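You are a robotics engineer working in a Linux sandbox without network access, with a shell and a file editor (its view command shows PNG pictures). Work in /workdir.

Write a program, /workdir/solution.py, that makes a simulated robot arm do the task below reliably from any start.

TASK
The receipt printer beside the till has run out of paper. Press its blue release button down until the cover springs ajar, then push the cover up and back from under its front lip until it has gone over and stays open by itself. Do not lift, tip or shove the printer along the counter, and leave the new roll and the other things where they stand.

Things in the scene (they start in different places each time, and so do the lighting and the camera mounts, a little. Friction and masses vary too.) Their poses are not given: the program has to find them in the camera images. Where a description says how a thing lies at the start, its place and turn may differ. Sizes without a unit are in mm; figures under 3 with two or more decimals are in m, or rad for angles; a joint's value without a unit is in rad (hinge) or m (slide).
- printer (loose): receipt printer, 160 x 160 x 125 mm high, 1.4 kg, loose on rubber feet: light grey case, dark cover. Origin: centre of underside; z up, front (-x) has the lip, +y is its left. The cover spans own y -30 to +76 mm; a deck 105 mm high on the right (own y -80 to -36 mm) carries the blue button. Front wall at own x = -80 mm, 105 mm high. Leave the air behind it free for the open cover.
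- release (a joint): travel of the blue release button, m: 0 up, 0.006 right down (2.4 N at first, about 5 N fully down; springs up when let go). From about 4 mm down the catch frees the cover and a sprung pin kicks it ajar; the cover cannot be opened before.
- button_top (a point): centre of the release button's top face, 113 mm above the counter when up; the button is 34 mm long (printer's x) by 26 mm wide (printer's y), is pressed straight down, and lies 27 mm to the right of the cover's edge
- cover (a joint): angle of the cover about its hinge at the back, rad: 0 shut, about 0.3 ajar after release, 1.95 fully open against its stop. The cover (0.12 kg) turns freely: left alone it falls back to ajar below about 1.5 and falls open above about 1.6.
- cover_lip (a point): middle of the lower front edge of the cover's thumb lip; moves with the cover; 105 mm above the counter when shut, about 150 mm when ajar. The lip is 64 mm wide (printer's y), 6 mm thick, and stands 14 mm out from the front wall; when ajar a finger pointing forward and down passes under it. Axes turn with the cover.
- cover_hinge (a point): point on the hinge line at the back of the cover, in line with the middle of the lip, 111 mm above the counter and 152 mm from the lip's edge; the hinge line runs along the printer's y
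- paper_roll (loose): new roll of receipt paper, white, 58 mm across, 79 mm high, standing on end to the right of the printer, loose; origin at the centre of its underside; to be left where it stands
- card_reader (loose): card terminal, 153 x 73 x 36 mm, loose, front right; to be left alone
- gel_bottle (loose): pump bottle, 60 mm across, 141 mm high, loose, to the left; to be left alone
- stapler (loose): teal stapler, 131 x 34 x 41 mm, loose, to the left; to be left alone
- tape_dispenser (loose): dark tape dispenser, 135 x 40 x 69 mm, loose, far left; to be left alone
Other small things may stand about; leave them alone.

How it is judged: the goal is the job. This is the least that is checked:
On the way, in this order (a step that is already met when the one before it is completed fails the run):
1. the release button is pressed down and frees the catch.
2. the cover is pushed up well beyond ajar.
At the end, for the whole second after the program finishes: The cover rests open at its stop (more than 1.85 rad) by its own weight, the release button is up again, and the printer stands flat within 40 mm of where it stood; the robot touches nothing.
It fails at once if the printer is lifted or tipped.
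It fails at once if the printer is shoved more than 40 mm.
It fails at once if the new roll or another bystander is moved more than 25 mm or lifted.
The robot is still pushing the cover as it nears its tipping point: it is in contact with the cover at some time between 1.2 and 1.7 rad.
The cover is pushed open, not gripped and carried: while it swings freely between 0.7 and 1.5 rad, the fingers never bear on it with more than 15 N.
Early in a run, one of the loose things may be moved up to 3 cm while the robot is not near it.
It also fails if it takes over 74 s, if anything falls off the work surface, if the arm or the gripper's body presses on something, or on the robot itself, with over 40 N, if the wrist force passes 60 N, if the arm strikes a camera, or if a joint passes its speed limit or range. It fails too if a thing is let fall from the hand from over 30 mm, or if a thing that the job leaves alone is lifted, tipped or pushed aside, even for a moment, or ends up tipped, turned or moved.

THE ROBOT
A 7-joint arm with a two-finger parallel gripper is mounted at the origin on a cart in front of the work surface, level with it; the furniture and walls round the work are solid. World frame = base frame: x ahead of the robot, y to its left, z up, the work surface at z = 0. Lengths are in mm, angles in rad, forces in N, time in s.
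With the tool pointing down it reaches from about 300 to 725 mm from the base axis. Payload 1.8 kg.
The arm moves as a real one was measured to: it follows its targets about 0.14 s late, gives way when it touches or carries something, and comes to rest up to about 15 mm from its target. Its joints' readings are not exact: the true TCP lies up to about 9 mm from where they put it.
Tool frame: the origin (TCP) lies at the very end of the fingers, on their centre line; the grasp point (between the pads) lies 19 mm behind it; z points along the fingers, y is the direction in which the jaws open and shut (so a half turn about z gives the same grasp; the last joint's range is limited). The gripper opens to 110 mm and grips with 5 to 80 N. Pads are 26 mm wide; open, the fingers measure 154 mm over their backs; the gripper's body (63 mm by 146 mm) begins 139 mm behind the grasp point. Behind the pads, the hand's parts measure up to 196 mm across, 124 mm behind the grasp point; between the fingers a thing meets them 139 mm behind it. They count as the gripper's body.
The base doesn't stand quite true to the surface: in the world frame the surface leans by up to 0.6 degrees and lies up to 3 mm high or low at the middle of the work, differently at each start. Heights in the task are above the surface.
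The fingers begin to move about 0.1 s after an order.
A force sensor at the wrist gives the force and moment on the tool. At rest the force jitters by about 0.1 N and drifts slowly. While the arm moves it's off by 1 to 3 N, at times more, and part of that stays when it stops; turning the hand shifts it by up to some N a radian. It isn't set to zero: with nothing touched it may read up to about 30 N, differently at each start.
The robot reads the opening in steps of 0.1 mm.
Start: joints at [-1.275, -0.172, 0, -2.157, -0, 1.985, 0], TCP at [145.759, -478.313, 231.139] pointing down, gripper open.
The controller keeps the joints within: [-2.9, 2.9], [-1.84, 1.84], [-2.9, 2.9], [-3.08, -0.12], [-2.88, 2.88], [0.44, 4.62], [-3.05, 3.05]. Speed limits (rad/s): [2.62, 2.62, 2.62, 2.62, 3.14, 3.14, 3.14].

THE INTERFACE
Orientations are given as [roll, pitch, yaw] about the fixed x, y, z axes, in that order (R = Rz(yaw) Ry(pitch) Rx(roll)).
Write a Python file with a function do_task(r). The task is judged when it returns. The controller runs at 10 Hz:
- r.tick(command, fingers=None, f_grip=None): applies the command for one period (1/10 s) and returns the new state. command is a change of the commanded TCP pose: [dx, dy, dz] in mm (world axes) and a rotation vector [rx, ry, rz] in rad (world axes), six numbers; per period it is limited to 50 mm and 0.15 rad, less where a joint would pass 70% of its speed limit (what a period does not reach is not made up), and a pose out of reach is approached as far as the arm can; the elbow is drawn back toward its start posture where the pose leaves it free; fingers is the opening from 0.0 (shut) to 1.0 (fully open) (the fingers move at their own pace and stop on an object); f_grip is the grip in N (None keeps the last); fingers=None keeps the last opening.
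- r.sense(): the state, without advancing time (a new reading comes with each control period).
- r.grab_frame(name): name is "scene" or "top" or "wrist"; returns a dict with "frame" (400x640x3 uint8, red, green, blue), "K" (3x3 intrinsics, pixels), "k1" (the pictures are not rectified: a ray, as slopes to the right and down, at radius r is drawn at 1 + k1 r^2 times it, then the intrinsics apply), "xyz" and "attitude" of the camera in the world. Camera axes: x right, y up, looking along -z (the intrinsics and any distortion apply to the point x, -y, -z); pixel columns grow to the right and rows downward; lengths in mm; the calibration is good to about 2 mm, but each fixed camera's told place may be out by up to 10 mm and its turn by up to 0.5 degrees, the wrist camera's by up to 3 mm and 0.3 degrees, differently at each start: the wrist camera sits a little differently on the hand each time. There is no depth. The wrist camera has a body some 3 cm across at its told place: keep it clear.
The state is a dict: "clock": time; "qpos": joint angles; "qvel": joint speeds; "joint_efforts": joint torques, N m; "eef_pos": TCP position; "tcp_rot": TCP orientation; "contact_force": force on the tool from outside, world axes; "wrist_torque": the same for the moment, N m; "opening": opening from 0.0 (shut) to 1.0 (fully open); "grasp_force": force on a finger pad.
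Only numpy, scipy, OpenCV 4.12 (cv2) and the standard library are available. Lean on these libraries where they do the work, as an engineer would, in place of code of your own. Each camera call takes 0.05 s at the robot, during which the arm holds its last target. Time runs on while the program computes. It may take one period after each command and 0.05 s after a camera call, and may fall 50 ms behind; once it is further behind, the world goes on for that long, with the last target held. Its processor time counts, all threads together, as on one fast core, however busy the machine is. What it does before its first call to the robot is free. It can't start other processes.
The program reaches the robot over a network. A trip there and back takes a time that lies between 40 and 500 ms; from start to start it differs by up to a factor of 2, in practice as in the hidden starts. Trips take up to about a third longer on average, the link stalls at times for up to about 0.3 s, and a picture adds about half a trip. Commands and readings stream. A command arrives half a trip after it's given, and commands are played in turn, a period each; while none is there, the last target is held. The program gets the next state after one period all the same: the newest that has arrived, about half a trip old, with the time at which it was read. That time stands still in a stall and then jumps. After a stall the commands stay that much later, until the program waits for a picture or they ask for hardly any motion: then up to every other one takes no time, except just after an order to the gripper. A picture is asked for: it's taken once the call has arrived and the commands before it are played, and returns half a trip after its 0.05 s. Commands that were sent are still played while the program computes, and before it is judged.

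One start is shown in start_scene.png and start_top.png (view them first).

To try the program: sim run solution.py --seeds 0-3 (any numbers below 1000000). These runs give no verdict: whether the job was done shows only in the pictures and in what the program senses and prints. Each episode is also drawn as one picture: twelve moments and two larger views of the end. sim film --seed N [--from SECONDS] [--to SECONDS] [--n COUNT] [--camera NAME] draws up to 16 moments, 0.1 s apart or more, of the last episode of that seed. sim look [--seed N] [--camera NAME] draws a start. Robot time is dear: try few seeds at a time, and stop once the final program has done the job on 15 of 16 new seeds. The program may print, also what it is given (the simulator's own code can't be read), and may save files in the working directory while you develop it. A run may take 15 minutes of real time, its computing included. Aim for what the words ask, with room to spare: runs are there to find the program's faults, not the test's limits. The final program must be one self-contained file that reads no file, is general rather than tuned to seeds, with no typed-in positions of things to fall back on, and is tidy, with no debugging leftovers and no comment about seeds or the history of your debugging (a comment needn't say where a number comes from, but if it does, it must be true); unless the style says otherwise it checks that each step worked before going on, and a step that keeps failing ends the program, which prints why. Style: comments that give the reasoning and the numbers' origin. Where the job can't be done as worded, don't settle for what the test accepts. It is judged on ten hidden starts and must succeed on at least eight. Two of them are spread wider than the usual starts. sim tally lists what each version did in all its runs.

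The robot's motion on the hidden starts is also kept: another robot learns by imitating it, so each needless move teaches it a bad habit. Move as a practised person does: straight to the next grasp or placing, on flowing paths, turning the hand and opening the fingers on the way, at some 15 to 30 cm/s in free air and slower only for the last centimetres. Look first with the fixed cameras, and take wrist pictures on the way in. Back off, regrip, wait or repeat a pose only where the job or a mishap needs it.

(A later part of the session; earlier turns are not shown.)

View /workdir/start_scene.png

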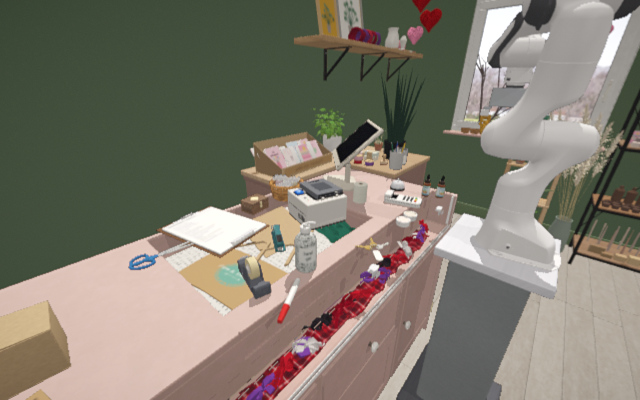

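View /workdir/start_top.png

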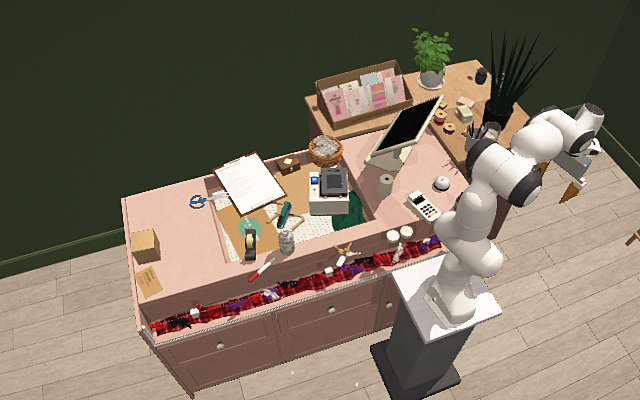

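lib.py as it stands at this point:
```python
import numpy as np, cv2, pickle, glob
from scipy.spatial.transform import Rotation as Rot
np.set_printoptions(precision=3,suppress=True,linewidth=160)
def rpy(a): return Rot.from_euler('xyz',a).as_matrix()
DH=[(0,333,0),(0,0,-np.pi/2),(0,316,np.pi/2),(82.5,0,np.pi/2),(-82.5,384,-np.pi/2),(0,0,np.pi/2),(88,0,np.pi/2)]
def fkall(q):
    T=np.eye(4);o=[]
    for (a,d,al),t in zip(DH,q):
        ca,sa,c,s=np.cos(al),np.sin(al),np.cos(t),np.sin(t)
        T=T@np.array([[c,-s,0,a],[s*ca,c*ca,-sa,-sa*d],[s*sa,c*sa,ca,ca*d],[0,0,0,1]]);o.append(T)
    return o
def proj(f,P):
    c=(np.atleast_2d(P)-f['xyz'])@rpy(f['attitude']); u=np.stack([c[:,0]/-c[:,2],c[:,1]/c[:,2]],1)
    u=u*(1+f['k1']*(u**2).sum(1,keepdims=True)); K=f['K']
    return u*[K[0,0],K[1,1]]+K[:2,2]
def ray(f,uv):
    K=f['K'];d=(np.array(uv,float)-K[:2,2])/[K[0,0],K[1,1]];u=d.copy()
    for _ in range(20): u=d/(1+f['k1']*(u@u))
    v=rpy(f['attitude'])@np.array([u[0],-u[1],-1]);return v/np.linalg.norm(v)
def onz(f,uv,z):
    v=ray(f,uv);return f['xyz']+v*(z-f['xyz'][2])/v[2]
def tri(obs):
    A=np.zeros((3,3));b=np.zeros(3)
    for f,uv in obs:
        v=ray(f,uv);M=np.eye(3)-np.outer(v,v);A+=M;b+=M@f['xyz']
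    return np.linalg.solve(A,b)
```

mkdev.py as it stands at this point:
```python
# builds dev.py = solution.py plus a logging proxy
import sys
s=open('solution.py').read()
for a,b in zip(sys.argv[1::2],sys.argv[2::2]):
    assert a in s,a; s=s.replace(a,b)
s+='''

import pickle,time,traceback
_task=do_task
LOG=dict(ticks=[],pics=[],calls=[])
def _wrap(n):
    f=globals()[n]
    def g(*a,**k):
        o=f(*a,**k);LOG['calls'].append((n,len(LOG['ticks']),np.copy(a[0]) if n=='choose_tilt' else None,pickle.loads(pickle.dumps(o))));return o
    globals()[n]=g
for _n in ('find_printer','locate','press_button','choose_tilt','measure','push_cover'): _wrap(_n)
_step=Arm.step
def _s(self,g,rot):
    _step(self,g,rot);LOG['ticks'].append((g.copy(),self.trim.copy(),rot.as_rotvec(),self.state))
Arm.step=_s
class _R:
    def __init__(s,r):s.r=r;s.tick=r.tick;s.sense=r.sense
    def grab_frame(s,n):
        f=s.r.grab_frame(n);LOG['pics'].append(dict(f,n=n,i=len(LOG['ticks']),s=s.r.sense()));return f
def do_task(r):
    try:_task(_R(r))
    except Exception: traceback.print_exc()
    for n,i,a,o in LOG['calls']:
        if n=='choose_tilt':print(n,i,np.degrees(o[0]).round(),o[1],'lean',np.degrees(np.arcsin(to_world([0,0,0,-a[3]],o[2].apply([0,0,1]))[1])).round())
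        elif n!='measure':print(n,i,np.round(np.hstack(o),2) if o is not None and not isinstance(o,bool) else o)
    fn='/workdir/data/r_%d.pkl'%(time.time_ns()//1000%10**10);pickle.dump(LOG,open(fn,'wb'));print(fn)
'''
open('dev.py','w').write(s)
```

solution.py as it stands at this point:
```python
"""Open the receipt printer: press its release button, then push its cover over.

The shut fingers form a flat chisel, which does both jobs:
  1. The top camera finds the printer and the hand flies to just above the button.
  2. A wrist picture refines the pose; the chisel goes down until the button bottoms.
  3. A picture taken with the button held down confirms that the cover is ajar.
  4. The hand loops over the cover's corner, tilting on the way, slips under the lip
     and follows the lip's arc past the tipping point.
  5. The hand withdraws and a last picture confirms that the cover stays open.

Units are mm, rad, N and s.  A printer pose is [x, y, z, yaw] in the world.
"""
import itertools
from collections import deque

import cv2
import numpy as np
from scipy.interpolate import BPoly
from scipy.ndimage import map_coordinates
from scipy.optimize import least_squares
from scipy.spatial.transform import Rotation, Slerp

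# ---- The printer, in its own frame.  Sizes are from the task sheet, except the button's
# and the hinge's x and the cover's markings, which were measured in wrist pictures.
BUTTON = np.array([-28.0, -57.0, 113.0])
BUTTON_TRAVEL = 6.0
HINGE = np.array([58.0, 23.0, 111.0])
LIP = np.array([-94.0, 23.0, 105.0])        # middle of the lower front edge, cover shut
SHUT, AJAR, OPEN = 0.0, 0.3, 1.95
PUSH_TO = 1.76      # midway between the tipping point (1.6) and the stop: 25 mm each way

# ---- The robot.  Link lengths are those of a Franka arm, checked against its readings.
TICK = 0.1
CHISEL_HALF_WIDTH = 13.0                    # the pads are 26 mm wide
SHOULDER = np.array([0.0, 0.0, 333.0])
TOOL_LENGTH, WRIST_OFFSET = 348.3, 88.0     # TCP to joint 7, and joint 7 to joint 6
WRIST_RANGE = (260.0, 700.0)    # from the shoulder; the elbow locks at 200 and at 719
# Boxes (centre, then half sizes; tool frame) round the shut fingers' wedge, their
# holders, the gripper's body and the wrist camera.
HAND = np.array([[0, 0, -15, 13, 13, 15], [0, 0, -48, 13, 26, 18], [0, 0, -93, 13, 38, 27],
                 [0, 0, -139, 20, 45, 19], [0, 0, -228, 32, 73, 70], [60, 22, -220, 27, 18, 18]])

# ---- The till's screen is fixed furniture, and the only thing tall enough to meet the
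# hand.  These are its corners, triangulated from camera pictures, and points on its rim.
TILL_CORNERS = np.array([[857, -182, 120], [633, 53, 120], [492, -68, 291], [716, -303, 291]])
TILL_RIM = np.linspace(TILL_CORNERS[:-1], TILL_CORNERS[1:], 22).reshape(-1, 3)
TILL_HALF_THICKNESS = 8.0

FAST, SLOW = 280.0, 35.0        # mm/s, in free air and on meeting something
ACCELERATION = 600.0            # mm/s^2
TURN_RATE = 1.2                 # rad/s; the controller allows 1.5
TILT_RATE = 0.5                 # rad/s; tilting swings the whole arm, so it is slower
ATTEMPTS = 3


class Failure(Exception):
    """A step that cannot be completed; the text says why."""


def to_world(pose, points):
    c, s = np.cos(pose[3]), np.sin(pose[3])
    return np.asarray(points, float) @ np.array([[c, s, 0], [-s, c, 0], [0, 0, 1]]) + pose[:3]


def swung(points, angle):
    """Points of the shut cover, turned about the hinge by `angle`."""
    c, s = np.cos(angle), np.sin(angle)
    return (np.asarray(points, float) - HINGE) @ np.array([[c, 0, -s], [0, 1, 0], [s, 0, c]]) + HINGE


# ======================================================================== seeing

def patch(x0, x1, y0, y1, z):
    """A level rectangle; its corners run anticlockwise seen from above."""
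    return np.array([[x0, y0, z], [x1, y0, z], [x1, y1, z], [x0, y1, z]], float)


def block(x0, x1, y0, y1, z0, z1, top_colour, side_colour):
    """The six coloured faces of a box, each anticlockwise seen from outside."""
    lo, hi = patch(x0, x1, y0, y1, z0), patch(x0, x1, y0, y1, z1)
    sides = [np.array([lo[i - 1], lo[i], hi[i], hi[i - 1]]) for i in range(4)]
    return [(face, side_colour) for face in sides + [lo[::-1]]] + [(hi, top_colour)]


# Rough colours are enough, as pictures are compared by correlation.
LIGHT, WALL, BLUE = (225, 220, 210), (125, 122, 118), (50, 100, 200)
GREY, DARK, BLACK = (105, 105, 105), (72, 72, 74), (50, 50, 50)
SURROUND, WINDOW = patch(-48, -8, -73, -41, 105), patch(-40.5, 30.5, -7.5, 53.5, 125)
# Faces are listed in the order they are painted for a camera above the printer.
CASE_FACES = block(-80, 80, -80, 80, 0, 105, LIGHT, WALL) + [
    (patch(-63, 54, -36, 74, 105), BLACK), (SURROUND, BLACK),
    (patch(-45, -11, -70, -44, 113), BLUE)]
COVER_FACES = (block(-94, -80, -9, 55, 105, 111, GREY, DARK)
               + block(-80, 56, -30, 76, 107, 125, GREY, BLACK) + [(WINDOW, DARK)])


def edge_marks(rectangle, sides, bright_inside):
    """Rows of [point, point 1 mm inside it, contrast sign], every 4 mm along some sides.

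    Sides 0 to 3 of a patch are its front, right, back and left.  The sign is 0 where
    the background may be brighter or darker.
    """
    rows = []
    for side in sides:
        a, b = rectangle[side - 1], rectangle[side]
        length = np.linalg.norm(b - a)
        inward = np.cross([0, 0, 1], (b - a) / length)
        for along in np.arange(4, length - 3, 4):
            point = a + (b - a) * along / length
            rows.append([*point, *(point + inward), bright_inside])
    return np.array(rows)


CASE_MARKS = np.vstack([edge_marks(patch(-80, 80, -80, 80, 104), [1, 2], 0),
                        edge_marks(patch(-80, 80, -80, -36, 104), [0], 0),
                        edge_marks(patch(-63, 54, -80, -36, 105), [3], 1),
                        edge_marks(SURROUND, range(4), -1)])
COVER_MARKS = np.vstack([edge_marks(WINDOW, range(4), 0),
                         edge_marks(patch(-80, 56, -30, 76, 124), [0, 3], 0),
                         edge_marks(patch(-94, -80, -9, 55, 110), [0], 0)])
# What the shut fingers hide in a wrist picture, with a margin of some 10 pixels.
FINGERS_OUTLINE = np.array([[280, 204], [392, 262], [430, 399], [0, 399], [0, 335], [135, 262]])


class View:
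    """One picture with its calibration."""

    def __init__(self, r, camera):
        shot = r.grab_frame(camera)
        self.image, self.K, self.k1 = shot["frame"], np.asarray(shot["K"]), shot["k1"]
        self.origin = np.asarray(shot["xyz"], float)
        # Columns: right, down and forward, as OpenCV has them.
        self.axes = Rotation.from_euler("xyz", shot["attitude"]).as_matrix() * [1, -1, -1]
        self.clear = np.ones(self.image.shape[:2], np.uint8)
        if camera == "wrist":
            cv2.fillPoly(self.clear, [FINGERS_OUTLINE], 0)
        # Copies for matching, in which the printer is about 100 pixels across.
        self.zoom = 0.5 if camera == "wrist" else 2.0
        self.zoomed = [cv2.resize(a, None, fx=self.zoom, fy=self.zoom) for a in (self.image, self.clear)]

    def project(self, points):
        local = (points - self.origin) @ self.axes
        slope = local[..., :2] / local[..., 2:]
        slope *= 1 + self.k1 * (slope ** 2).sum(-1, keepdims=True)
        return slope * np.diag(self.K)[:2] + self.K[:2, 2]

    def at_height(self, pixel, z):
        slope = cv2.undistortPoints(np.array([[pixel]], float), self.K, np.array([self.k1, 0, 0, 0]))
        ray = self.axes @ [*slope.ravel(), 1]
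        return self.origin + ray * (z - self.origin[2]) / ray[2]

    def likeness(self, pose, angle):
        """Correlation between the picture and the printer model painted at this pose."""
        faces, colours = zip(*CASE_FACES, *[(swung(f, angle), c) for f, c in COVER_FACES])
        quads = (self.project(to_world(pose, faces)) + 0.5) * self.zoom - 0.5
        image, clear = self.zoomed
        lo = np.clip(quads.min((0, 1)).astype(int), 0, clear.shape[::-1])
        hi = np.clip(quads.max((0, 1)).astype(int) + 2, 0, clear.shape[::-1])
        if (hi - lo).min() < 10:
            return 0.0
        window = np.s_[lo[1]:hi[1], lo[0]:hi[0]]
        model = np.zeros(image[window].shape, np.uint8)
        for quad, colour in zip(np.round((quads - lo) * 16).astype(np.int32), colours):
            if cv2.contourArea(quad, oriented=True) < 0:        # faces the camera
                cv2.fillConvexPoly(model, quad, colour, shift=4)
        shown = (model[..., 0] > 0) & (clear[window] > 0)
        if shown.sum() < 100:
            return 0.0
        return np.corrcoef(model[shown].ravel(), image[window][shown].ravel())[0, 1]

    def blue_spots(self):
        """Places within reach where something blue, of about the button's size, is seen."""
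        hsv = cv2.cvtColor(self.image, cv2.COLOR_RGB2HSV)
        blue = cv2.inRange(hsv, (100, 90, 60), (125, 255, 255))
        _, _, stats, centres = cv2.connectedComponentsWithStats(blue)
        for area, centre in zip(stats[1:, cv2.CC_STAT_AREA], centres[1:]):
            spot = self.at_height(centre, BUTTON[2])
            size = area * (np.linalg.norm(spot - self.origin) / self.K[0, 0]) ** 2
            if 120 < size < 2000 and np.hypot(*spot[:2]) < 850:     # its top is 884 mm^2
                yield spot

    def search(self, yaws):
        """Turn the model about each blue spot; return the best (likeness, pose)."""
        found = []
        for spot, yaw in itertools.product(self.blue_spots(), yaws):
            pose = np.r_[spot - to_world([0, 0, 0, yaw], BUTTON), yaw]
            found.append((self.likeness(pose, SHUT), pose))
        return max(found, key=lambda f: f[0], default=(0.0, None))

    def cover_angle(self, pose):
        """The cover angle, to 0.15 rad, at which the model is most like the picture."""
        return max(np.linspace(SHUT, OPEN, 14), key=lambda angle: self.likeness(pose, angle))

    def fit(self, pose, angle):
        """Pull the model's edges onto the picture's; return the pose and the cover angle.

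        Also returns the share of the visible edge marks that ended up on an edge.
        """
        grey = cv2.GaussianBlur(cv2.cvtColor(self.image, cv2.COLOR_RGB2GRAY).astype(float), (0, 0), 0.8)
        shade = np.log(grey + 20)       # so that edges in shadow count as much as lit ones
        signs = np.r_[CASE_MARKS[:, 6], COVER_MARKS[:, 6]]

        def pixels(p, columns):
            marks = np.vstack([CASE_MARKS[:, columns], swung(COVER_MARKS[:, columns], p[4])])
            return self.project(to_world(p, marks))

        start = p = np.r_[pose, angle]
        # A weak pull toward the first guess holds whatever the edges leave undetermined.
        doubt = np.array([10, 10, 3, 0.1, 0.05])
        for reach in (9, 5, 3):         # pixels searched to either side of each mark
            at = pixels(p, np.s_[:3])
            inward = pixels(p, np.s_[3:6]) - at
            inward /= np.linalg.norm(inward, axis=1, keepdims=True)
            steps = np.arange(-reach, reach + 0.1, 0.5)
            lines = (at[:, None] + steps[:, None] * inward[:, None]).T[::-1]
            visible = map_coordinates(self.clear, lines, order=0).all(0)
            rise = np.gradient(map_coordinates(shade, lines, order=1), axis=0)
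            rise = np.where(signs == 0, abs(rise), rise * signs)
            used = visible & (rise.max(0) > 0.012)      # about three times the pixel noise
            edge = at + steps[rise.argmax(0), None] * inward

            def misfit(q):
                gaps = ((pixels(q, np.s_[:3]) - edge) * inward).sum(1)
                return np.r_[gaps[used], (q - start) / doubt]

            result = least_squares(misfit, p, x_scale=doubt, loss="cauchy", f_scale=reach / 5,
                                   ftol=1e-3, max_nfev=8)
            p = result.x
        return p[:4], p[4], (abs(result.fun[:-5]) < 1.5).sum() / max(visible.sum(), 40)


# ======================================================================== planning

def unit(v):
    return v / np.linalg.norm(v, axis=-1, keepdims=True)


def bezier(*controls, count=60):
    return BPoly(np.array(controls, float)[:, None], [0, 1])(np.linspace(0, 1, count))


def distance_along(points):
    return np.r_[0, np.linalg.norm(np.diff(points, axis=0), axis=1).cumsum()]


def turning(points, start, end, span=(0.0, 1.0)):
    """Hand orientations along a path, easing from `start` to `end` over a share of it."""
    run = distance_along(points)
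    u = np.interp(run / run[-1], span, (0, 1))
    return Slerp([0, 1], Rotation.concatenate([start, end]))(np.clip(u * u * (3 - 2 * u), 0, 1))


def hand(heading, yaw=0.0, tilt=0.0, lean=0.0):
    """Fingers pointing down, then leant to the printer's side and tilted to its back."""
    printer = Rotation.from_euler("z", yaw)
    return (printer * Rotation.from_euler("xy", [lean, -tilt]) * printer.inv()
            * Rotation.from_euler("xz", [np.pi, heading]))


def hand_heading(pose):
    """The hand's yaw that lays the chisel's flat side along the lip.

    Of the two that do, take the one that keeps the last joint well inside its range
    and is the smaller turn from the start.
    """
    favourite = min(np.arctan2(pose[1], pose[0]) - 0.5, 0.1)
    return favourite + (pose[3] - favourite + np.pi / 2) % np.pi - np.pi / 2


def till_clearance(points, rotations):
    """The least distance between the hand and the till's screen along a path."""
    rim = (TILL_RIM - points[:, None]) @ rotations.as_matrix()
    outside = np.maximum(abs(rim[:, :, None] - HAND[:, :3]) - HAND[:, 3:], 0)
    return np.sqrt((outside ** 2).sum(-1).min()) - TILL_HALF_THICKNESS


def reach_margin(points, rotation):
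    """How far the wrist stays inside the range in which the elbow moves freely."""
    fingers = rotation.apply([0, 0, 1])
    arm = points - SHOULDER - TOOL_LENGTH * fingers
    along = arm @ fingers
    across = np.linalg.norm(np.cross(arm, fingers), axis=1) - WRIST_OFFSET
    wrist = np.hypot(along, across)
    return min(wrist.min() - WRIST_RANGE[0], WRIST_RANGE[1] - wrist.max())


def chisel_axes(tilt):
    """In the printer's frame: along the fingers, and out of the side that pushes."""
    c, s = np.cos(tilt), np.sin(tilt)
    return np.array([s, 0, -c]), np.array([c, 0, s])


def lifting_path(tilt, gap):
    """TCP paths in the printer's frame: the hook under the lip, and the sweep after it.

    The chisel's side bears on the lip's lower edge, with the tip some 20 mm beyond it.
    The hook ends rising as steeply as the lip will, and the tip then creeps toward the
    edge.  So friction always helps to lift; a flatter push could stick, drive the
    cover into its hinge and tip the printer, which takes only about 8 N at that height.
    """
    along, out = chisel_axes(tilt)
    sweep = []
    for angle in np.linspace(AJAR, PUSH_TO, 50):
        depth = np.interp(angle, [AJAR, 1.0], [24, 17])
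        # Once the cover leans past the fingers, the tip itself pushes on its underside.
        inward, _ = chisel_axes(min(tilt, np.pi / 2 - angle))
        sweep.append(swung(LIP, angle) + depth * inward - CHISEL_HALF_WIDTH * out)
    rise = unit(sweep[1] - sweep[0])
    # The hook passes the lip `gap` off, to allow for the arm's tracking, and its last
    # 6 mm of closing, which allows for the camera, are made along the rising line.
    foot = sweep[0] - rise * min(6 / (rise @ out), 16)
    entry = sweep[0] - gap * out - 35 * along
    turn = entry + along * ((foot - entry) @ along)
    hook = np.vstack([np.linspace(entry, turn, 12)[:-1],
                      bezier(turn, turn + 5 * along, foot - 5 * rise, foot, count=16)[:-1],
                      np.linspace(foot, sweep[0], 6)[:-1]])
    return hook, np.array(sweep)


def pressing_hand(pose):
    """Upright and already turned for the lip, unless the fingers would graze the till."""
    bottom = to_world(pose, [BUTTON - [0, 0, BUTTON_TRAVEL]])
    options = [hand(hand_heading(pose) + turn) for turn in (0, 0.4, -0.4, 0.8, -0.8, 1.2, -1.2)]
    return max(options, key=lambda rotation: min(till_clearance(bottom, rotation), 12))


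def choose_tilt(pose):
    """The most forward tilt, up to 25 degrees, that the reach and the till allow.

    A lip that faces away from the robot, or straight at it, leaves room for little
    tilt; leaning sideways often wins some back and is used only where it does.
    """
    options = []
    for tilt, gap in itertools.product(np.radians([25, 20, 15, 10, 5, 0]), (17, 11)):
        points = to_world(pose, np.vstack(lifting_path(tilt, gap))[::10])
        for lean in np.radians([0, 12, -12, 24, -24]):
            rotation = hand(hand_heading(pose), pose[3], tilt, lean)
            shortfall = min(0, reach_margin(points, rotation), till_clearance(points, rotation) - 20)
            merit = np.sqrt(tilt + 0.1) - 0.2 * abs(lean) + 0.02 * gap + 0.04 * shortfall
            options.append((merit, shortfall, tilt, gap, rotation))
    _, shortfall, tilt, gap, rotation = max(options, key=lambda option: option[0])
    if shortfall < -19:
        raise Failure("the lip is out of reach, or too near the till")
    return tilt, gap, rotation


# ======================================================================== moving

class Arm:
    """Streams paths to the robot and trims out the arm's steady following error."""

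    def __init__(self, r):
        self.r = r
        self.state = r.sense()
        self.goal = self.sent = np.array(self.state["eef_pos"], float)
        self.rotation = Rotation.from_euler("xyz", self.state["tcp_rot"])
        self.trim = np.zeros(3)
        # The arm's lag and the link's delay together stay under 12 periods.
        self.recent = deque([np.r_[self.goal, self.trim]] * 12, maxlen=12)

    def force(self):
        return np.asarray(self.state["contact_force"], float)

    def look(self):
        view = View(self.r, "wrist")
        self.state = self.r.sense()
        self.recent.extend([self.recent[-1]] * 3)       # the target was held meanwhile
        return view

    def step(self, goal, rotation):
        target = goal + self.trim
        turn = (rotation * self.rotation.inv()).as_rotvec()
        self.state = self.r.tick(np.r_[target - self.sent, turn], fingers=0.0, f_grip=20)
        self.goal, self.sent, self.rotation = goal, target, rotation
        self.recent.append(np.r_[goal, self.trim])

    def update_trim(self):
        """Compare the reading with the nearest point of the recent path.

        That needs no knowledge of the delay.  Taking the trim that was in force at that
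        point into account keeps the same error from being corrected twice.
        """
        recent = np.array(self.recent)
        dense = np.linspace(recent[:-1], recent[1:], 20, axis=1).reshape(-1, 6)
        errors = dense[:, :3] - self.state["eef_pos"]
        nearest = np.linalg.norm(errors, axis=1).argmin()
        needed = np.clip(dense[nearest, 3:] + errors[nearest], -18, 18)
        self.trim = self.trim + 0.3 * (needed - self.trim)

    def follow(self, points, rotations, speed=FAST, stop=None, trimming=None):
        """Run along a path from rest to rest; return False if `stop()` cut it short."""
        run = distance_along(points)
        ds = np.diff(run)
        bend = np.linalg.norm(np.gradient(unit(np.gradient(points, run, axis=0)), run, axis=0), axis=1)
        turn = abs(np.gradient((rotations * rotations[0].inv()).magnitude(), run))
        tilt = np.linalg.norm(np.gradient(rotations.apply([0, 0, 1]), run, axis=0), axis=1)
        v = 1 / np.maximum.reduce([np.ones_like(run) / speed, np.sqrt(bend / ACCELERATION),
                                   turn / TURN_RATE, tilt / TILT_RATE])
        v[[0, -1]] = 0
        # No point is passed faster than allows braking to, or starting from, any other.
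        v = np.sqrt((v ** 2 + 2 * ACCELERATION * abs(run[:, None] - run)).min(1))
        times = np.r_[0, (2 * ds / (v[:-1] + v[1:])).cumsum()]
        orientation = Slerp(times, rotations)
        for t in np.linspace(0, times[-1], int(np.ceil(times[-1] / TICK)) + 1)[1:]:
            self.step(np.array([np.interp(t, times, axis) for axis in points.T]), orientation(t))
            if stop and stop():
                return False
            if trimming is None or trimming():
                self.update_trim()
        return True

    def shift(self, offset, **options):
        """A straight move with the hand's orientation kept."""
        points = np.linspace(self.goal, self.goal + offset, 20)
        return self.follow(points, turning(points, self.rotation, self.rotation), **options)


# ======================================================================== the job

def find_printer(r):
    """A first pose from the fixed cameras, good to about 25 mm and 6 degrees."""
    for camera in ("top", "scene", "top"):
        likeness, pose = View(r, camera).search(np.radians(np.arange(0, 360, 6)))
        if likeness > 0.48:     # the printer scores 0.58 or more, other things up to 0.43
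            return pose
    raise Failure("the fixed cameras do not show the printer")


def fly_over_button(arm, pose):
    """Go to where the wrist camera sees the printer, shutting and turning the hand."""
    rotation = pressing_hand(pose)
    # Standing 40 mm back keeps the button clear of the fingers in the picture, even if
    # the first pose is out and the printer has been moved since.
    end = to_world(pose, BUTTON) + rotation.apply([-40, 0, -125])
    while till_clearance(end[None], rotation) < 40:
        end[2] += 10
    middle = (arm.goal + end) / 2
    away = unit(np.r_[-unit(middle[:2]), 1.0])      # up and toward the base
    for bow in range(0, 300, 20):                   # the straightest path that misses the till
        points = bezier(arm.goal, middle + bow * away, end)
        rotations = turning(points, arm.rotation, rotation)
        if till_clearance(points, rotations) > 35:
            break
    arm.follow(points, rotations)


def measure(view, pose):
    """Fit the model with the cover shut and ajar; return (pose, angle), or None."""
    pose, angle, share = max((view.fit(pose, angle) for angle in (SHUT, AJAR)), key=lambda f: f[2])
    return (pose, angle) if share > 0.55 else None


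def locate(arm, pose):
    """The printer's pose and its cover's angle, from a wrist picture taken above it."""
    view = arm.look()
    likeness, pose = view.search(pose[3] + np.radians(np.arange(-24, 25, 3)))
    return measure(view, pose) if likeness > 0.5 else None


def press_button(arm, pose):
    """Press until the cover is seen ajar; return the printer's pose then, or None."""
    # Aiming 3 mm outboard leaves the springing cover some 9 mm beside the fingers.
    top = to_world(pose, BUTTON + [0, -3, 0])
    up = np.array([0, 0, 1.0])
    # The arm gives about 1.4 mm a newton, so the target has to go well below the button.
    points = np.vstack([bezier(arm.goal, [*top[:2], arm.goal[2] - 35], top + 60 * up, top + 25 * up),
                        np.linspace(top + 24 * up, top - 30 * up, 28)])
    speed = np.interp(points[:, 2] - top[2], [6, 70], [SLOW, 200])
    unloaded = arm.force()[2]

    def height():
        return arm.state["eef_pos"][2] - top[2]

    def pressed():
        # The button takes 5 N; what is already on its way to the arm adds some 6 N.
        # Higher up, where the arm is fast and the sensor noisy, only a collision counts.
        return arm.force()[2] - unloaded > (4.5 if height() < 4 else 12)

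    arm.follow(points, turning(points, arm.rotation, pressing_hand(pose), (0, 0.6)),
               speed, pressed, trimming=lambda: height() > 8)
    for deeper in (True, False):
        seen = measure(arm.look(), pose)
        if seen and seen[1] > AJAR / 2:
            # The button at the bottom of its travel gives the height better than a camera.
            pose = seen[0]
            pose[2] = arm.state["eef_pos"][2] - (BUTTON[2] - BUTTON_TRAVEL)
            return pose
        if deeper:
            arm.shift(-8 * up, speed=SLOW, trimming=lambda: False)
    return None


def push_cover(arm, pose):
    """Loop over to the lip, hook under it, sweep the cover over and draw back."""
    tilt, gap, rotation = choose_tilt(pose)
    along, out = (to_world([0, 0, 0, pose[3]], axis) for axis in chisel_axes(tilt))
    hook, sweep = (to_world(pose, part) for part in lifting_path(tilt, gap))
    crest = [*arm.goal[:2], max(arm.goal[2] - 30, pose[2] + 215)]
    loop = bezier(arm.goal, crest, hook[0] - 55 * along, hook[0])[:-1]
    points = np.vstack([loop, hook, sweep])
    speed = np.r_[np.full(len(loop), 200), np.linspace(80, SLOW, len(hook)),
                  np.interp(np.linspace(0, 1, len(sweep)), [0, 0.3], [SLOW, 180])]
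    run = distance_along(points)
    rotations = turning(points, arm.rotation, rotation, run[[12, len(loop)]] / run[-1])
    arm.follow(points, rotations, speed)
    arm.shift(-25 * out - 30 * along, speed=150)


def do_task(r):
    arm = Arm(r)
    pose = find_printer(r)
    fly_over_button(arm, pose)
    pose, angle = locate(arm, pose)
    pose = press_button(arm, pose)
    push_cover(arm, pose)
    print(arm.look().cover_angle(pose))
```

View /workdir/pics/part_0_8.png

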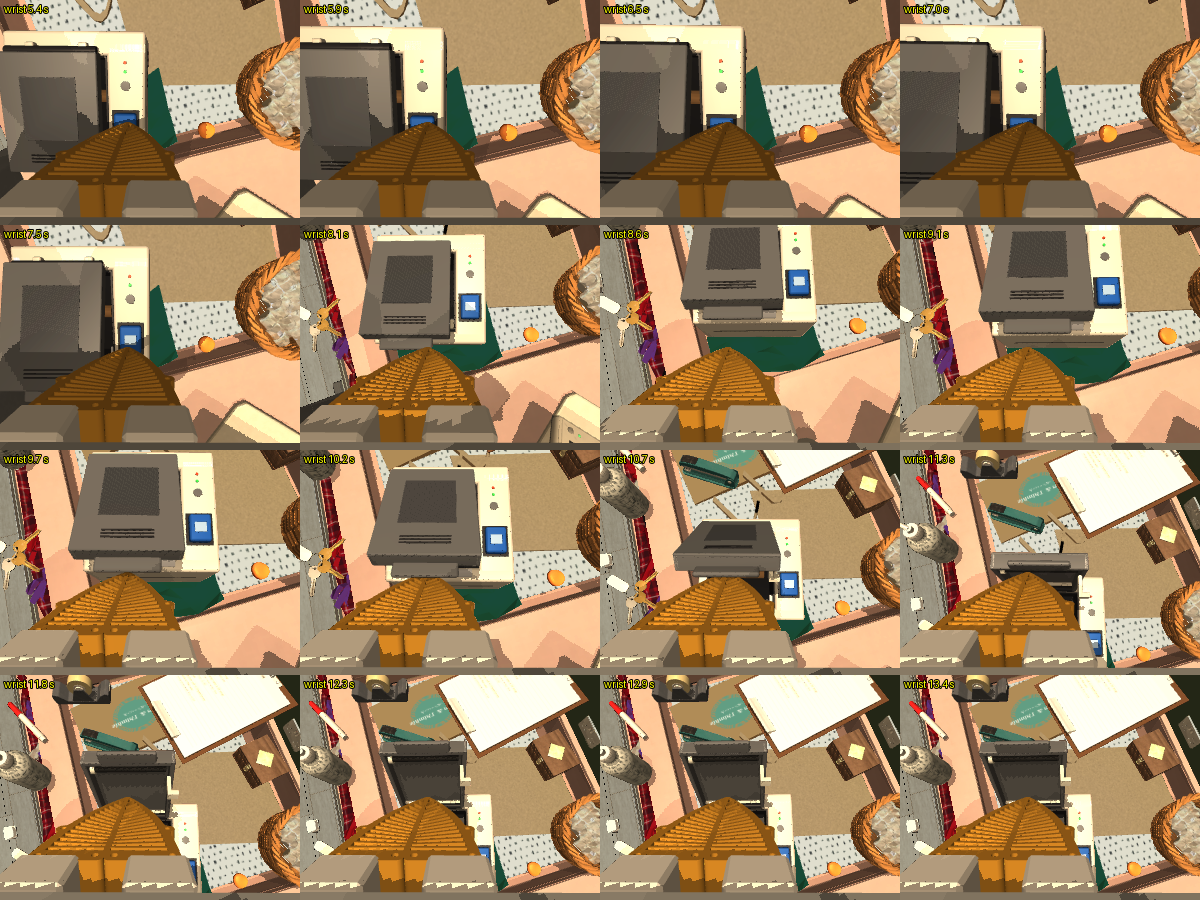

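```bash
cd /workdir; cat > sysid.py <<'E'
from lib import *
from scipy.optimize import least_squares
import sys
def jac(q):
    T=fkall(q);p=T[-1][:3,3]+348.3*T[-1][:3,2]
    return np.array([np.r_[np.cross(t[:3,2],p-t[:3,3])/1000,t[:3,2]] for t in T]).T
runs=[]
for n in '12':
    log,pics=pickle.load(open('data/ex%s.pkl'%n,'rb'));runs.append(([l[0] for l in log],[l[1] for l in log],[l[2] for l in log],[p['i'] for p in pics]))
runs[0]=tuple(x[:140] for x in runs[0][:3])+(runs[0][3],)
for fn in sorted(glob.glob('data/r_*')):
    L=pickle.load(open(fn,'rb'));t=L['ticks'];runs.append(([a[0]+a[1] for a in t],[a[2] for a in t],[a[3] for a in t],[p['i'] for p in L['pics']]))
D=[]
for P,rv,S,cuts in runs:
    P=np.array(P);Rc=Rot.from_rotvec(rv);c=np.array([s['clock'] for s in S]);n=len(c);T=np.zeros(n)
    b=sorted(set([0,n]+[k for k in cuts if k<n]))
    for i,j in zip(b[:-1],b[1:]): T[i:j]=.1*np.arange(i,j)+np.median(c[i:j]-.1*np.arange(i,j))
    q=np.array([s['qpos'] for s in S]);F=np.array([s['contact_force'] for s in S])
    free=abs(F[:,2]-np.median(F[:,2]))<2.5
    # hold targets through the pauses
    Tt=np.sort(np.r_[T,[T[k]-.1 for k in b[1:-1]]]);idx=np.searchsorted(T,Tt+1e-6)-1
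    D.append(dict(T=Tt,P=P[idx],R=Rc[idx],c=c,q=q,qd=np.array([s['qvel'] for s in S]),X=np.array([s['eef_pos'] for s in S]),RX=Rot.from_euler('xyz',[s['tcp_rot'] for s in S]),J=np.array([jac(a) for a in q]),free=free))
from scipy.spatial.transform import Slerp
Kq=np.array([40,30,50,25,35,25,10.])
def errs(d,lag):
    t=np.clip(d['c']-lag,d['T'][0],d['T'][-1]);Pc=np.array([np.interp(t,d['T'],a) for a in d['P'].T]).T
    return np.c_[(Pc-d['X'])/1000,(Slerp(d['T'],d['R'])(t)*d['RX'].inv()).as_rotvec()]
def dahl(q,w):
    s=np.zeros_like(q)
    for i in range(1,len(q)):
        dq=q[i]-q[i-1];s[i]=s[i-1]+(np.sign(dq)-s[i-1])*(1-np.exp(-abs(dq)/w))
    return s
def model(d,p):
    J=d['J'];K=np.swapaxes(J,1,2)@(np.repeat(p[:2],3)[:,None]*J)+np.diag(Kq)
    tau=p[2:9]*dahl(d['q'],np.exp(p[9]))+p[10:17]*d['qd']+p[17:24]
    return (J@np.linalg.solve(K,tau[...,None]))[...,0]
def res(p,show=False):
    o=[]
    for k,d in enumerate(D):
        e=errs(d,p[24+k]);r=e-model(d,p);V=(d['J']@d['qd'][...,None])[:,:3,0];sp=np.linalg.norm(V,axis=1,keepdims=True);u=V/sp
        w=1/(1+(sp/.05)**2)**.5;cross=lambda x:x[:,:3]-(1-w)*u*(x[:,:3]*u).sum(1,keepdims=True)
        if show:print(k,'rms raw %.1f  after %.1f'%tuple(1000*np.sqrt((cross(x)[d['free']]**2).sum(1).mean()) for x in(e,r)))
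        o.append(np.c_[cross(r)*1000,r[:,3:]*100][d['free']].ravel())
    return np.r_[np.concatenate(o),p[10:17]*.5,p[17:24]]
p=np.r_[400,15,np.ones(7)*.5,np.log(.003),np.zeros(14),np.full(len(D),.3)]
r=least_squares(res,p,x_scale=np.r_[100,5,np.ones(22),np.full(len(D),.05)],loss='soft_l1');p=r.x
print('Kx',p[:2],'fric',p[2:9],'w',np.exp(p[9]),'visc',p[10:17],'bias',p[17:24],'lag',p[24:]);res(p,True)
E
OMP_NUM_THREADS=1 python3 sysid.py
```

```text
Kx [413.463  71.134] fric [-0.638  0.897  0.572  0.718  1.971  0.325  0.287] w 2.6686311291295246e-05 visc [-2.711  2.787  3.924  2.467 -4.171 -2.061 -0.158] bias [ 0.991 -1.361  0.102  0.697  0.203  0.205 -0.005] lag [0.309 0.35  0.379]
0 rms raw 5.9  after 2.3
1 rms raw 7.2  after 4.0
2 rms raw 7.4  after 4.1
```

```bash
cd /workdir; python3 - <<'E'
s=open('solution.py').read()
def between(a,b,new):
    global s
    i=s.index(a);j=s.index(b,i) if b else len(s);s=s[:i]+new+s[j:]
s=s.replace("import BPoly","import BPoly, CubicHermiteSpline")
s=s.replace('''

class View:''','''
# The tip of the shut fingers as the wrist camera's told mount has it: right, down, ahead.
TIP_FROM_CAMERA = np.array([-21.9, 8.6, 227.1])


class View:''')
s=s.replace('''            cv2.fillPoly(self.clear, [FINGERS_OUTLINE], 0)
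''','''            cv2.fillPoly(self.clear, [FINGERS_OUTLINE], 0)
            self.sight_on_fingertip()
''')
s=s.replace('''    def project(self, points):''','''    def sight_on_fingertip(self):
        """Cancel the mount's error, up to 4 mm, by where the amber fingertip is seen."""
        u, v = (self.K @ TIP_FROM_CAMERA)[:2] / TIP_FROM_CAMERA[2]
        left, top = int(u) - 20, int(v) - 12
        hsv = cv2.cvtColor(self.image[top:top + 30, left:left + 40], cv2.COLOR_RGB2HSV)
        amber = cv2.inRange(hsv, (10, 160, 30), (26, 255, 255)) > 0
        rows = np.flatnonzero(amber.sum(1) >= 4)
        if len(rows) and 2 < rows[0] < 22:      # else the background is amber too
            seen = left + np.flatnonzero(amber[rows[0]]).mean(), top + rows[0] - 0.5
            self.origin = self.origin + self.axes[:, :2] @ (np.subtract((u, v), seen)
                                                            * TIP_FROM_CAMERA[2] / self.K[0, 0])

    def project(self, points):''')
between("def lifting_path","def pressing_hand",'''def lifting_path(tilt, gap):
    """TCP paths in the printer's frame: the hook under the lip, and the sweep after it.

    The chisel's side bears on the lip's lower edge, with the tip 15 mm or more beyond.
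    The fingers grip well, so a push flatter than the lip's own arc would stick, drive
    the cover into its hinge and tip the printer, which takes only about 8 N up there.
    Hence the sweep is laid out for a lip LIP_DOUBT farther off than measured, and the
    hook rises into it along its tangent from a lip that much nearer.  Wherever the
    lip really is, it is met from below and friction helps to lift it.
    """
    along, out = chisel_axes(tilt)
    sweep = []
    for angle in np.linspace(AJAR, PUSH_TO - LIP_DOUBT / np.linalg.norm(LIP - HINGE), 50):
        # Once the cover leans past the fingers, the tip itself pushes on its underside.
        inward, _ = chisel_axes(min(tilt, np.pi / 2 - angle))
        sweep.append(swung(LIP, angle) + 15 * inward + (LIP_DOUBT - CHISEL_HALF_WIDTH) * out)
    rise = unit(sweep[1] - sweep[0])
    foot = sweep[0] - rise * 2 * LIP_DOUBT / (rise @ out)
    # On the way down the fingers pass the lip `gap` off, pointing where they go.
    entry = sweep[0] - (LIP_DOUBT + gap) * out - 28 * along
    turn = entry + along * ((foot - entry) @ along)
    hook = np.vstack([np.linspace(entry, turn, 14)[:-1],
                      bezier(turn, turn + 4 * along, foot - 4 * rise, foot, count=14)[:-1],
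                      np.linspace(foot, sweep[0], 8)[:-1]])
    return hook, np.array(sweep)


''')
s=s.replace('''25 mm each way
''','''25 mm each way
LIP_DOUBT = 5.0     # how far the lip may be from where the hand expects it
''')
between("        # The arm's lag and the link","    def force",'''        # The arm's lag and the link's delay together stay under 12 periods.
        self.recent = deque([np.r_[self.goal, self.trim]] * 13, maxlen=13)
        self.delay = 4.0        # in periods; refined on every fast move

''')
between("    def update_trim","    def follow",'''    def update_trim(self):
        """Compare the reading with the point of the recent path that it belongs to.

        Taking the trim that was in force at that point into account keeps the same error
        from being corrected twice.  At speed the error is mostly lag, which is gone by
        the time the arm slows down, so fast stretches only serve to measure the delay.
        """
        recent = np.array(self.recent)[::-1]
        ages = np.arange(0, 12, 0.05)
        then = np.column_stack([np.interp(ages, range(13), column) for column in recent.T])
        errors = then[:, :3] - self.state["eef_pos"]
        match = (np.linalg.norm(errors, axis=1) + 1.5 * abs(ages - self.delay)).argmin()
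        lead_up = recent[int(ages[match]):][:3, :3]
        speed = distance_along(lead_up)[-1] / (len(lead_up) - 1) / TICK
        if speed > 150:
            self.delay += 0.2 * (ages[match] - self.delay)
        needed = np.clip(then[match, 3:] + errors[match], -18, 18)
        self.trim = self.trim + np.interp(speed, [50, 110], [0.3, 0]) * (needed - self.trim)

''')
between("        orientation = Slerp(times","            if stop and",'''        clock = np.linspace(0, times[-1], int(np.ceil(times[-1] / TICK)) + 1)[1:]
        orientation = Slerp(run, rotations)
        for s in np.clip(CubicHermiteSpline(times, run, v)(clock), 0, run[-1]):
            self.step(np.array([np.interp(s, run, axis) for axis in points.T]), orientation(s))
''')
open('solution.py','w').write(s)
E
cat > t5.py <<'E'
from lib import *
import solution as S
class R:
    def __init__(s,f):s.f=f
    def grab_frame(s,n):return s.f
ps=[pickle.load(open('data/ex%s.pkl'%n,'rb'))[1][3:] for n in '12']+[pickle.load(open(f,'rb'))['pics'] for f in sorted(glob.glob('data/r_*'))]
for P in ps:
    o=[]
    for f in P:
        if f['n']=='wrist':
            v=S.View(R(f),'wrist');o.append(((v.origin-f['xyz'])@v.axes)[:2].round(1))
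    print(*o)
for f in ps[0][:5]:
    v=S.View(R(f),'wrist');print(v.fit(np.array([515,313,0,-2.02]),0))
E
python3 t5.py; OMP_NUM_THREADS=1 python3 t3.py | tail -3;  python3 mkdev.py; sim run dev.py --seeds 3; sim run dev.py --seeds 51
```

```text
[ 3.1 -2.7] [ 5.8 -3.3] [0. 0.] [0. 0.] [ 2.7 -2.1] [ 3.1 -2.7] [ 3.3 -3.3] [ 1.7 -3.9] [ 2.8 -2.1]
[1.1 0.8] [1.3 0.8] [1.5 0.8]
[ 1.1 -1.5] [ 1.3 -2.1] [ 1.3 -1.5]
(array([515.648, 310.503,   2.455,  -2.023]), np.float64(-0.00334818986850246), np.float64(0.902834008097166))
(array([516.927, 308.335,   2.003,  -2.022]), np.float64(0.0028547065812335017), np.float64(0.9047619047619048))
(array([512.965, 314.25 ,   2.246,  -2.023]), np.float64(0.009223994131190119), np.float64(0.8910505836575876))
(array([512.934, 314.194,   1.903,  -2.024]), np.float64(0.013246079558705744), np.float64(0.8745098039215686))
(array([513.621, 311.296,   1.123,  -2.025]), np.float64(0.017201455619984072), np.float64(0.9350180505415162))
[451.04  91.67   0.     5.   -24.     0.19  -2.16   0.25   0.     0.05   3.01   8.45   2.7    5.     0.02  11.  ]
[607.13 365.93 354.    25.    24.     0.63  -0.81   0.69   0.     0.12 164.3   12.96   3.9    5.5    0.05  17.  ]
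(array([ 5., 10., 15., 20., 25.]), array([ 2,  5,  8,  8, 67])) (array([-24., -12.,   0.,  12.,  24.]), array([ 3, 12, 56, 12,  7]))
seed 3: ran (13.83 s, 0.23 s of it while the program computed)
  peaks (forces smoothed over 0.04 s; joint_speed as a share of its limit): {'wrist_N': 12.06, 'joint_speed': 0.37}
  printed:
    1.95
    find_printer 0 [513.51 247.54   0.     3.87]
    locate 35 [ 5.2164e+02  2.6021e+02 -1.2000e+00  3.9000e+00  3.0000e-02]
    press_button 55 [520.29 260.05   1.86   3.89]
    choose_tilt 55 15.0 17 lean 24.0
    push_cover 109 None
    /workdir/data/r_1625216423.pkl
seed 3 drawn, picture: /workdir/pics/film_6_3.png
1 run
seed 51: ran (13.4 s, 0.07 s of it while the program computed)
  peaks (forces smoothed over 0.04 s; joint_speed as a share of its limit): {'wrist_N': 14.65, 'joint_speed': 0.26}
  printed:
    1.95
    find_printer 0 [505.74 140.49   0.     2.2 ]
    locate 33 [ 5.2119e+02  1.3996e+02 -2.2900e+00  2.1800e+00  3.0000e-02]
    press_button 53 [520.26 139.27   4.31   2.18]
    choose_tilt 53 5.0 11 lean 12.0
    push_cover 107 None
    /workdir/data/r_1652460137.pkl
seed 51 drawn, picture: /workdir/pics/film_7_51.png
1 run
```

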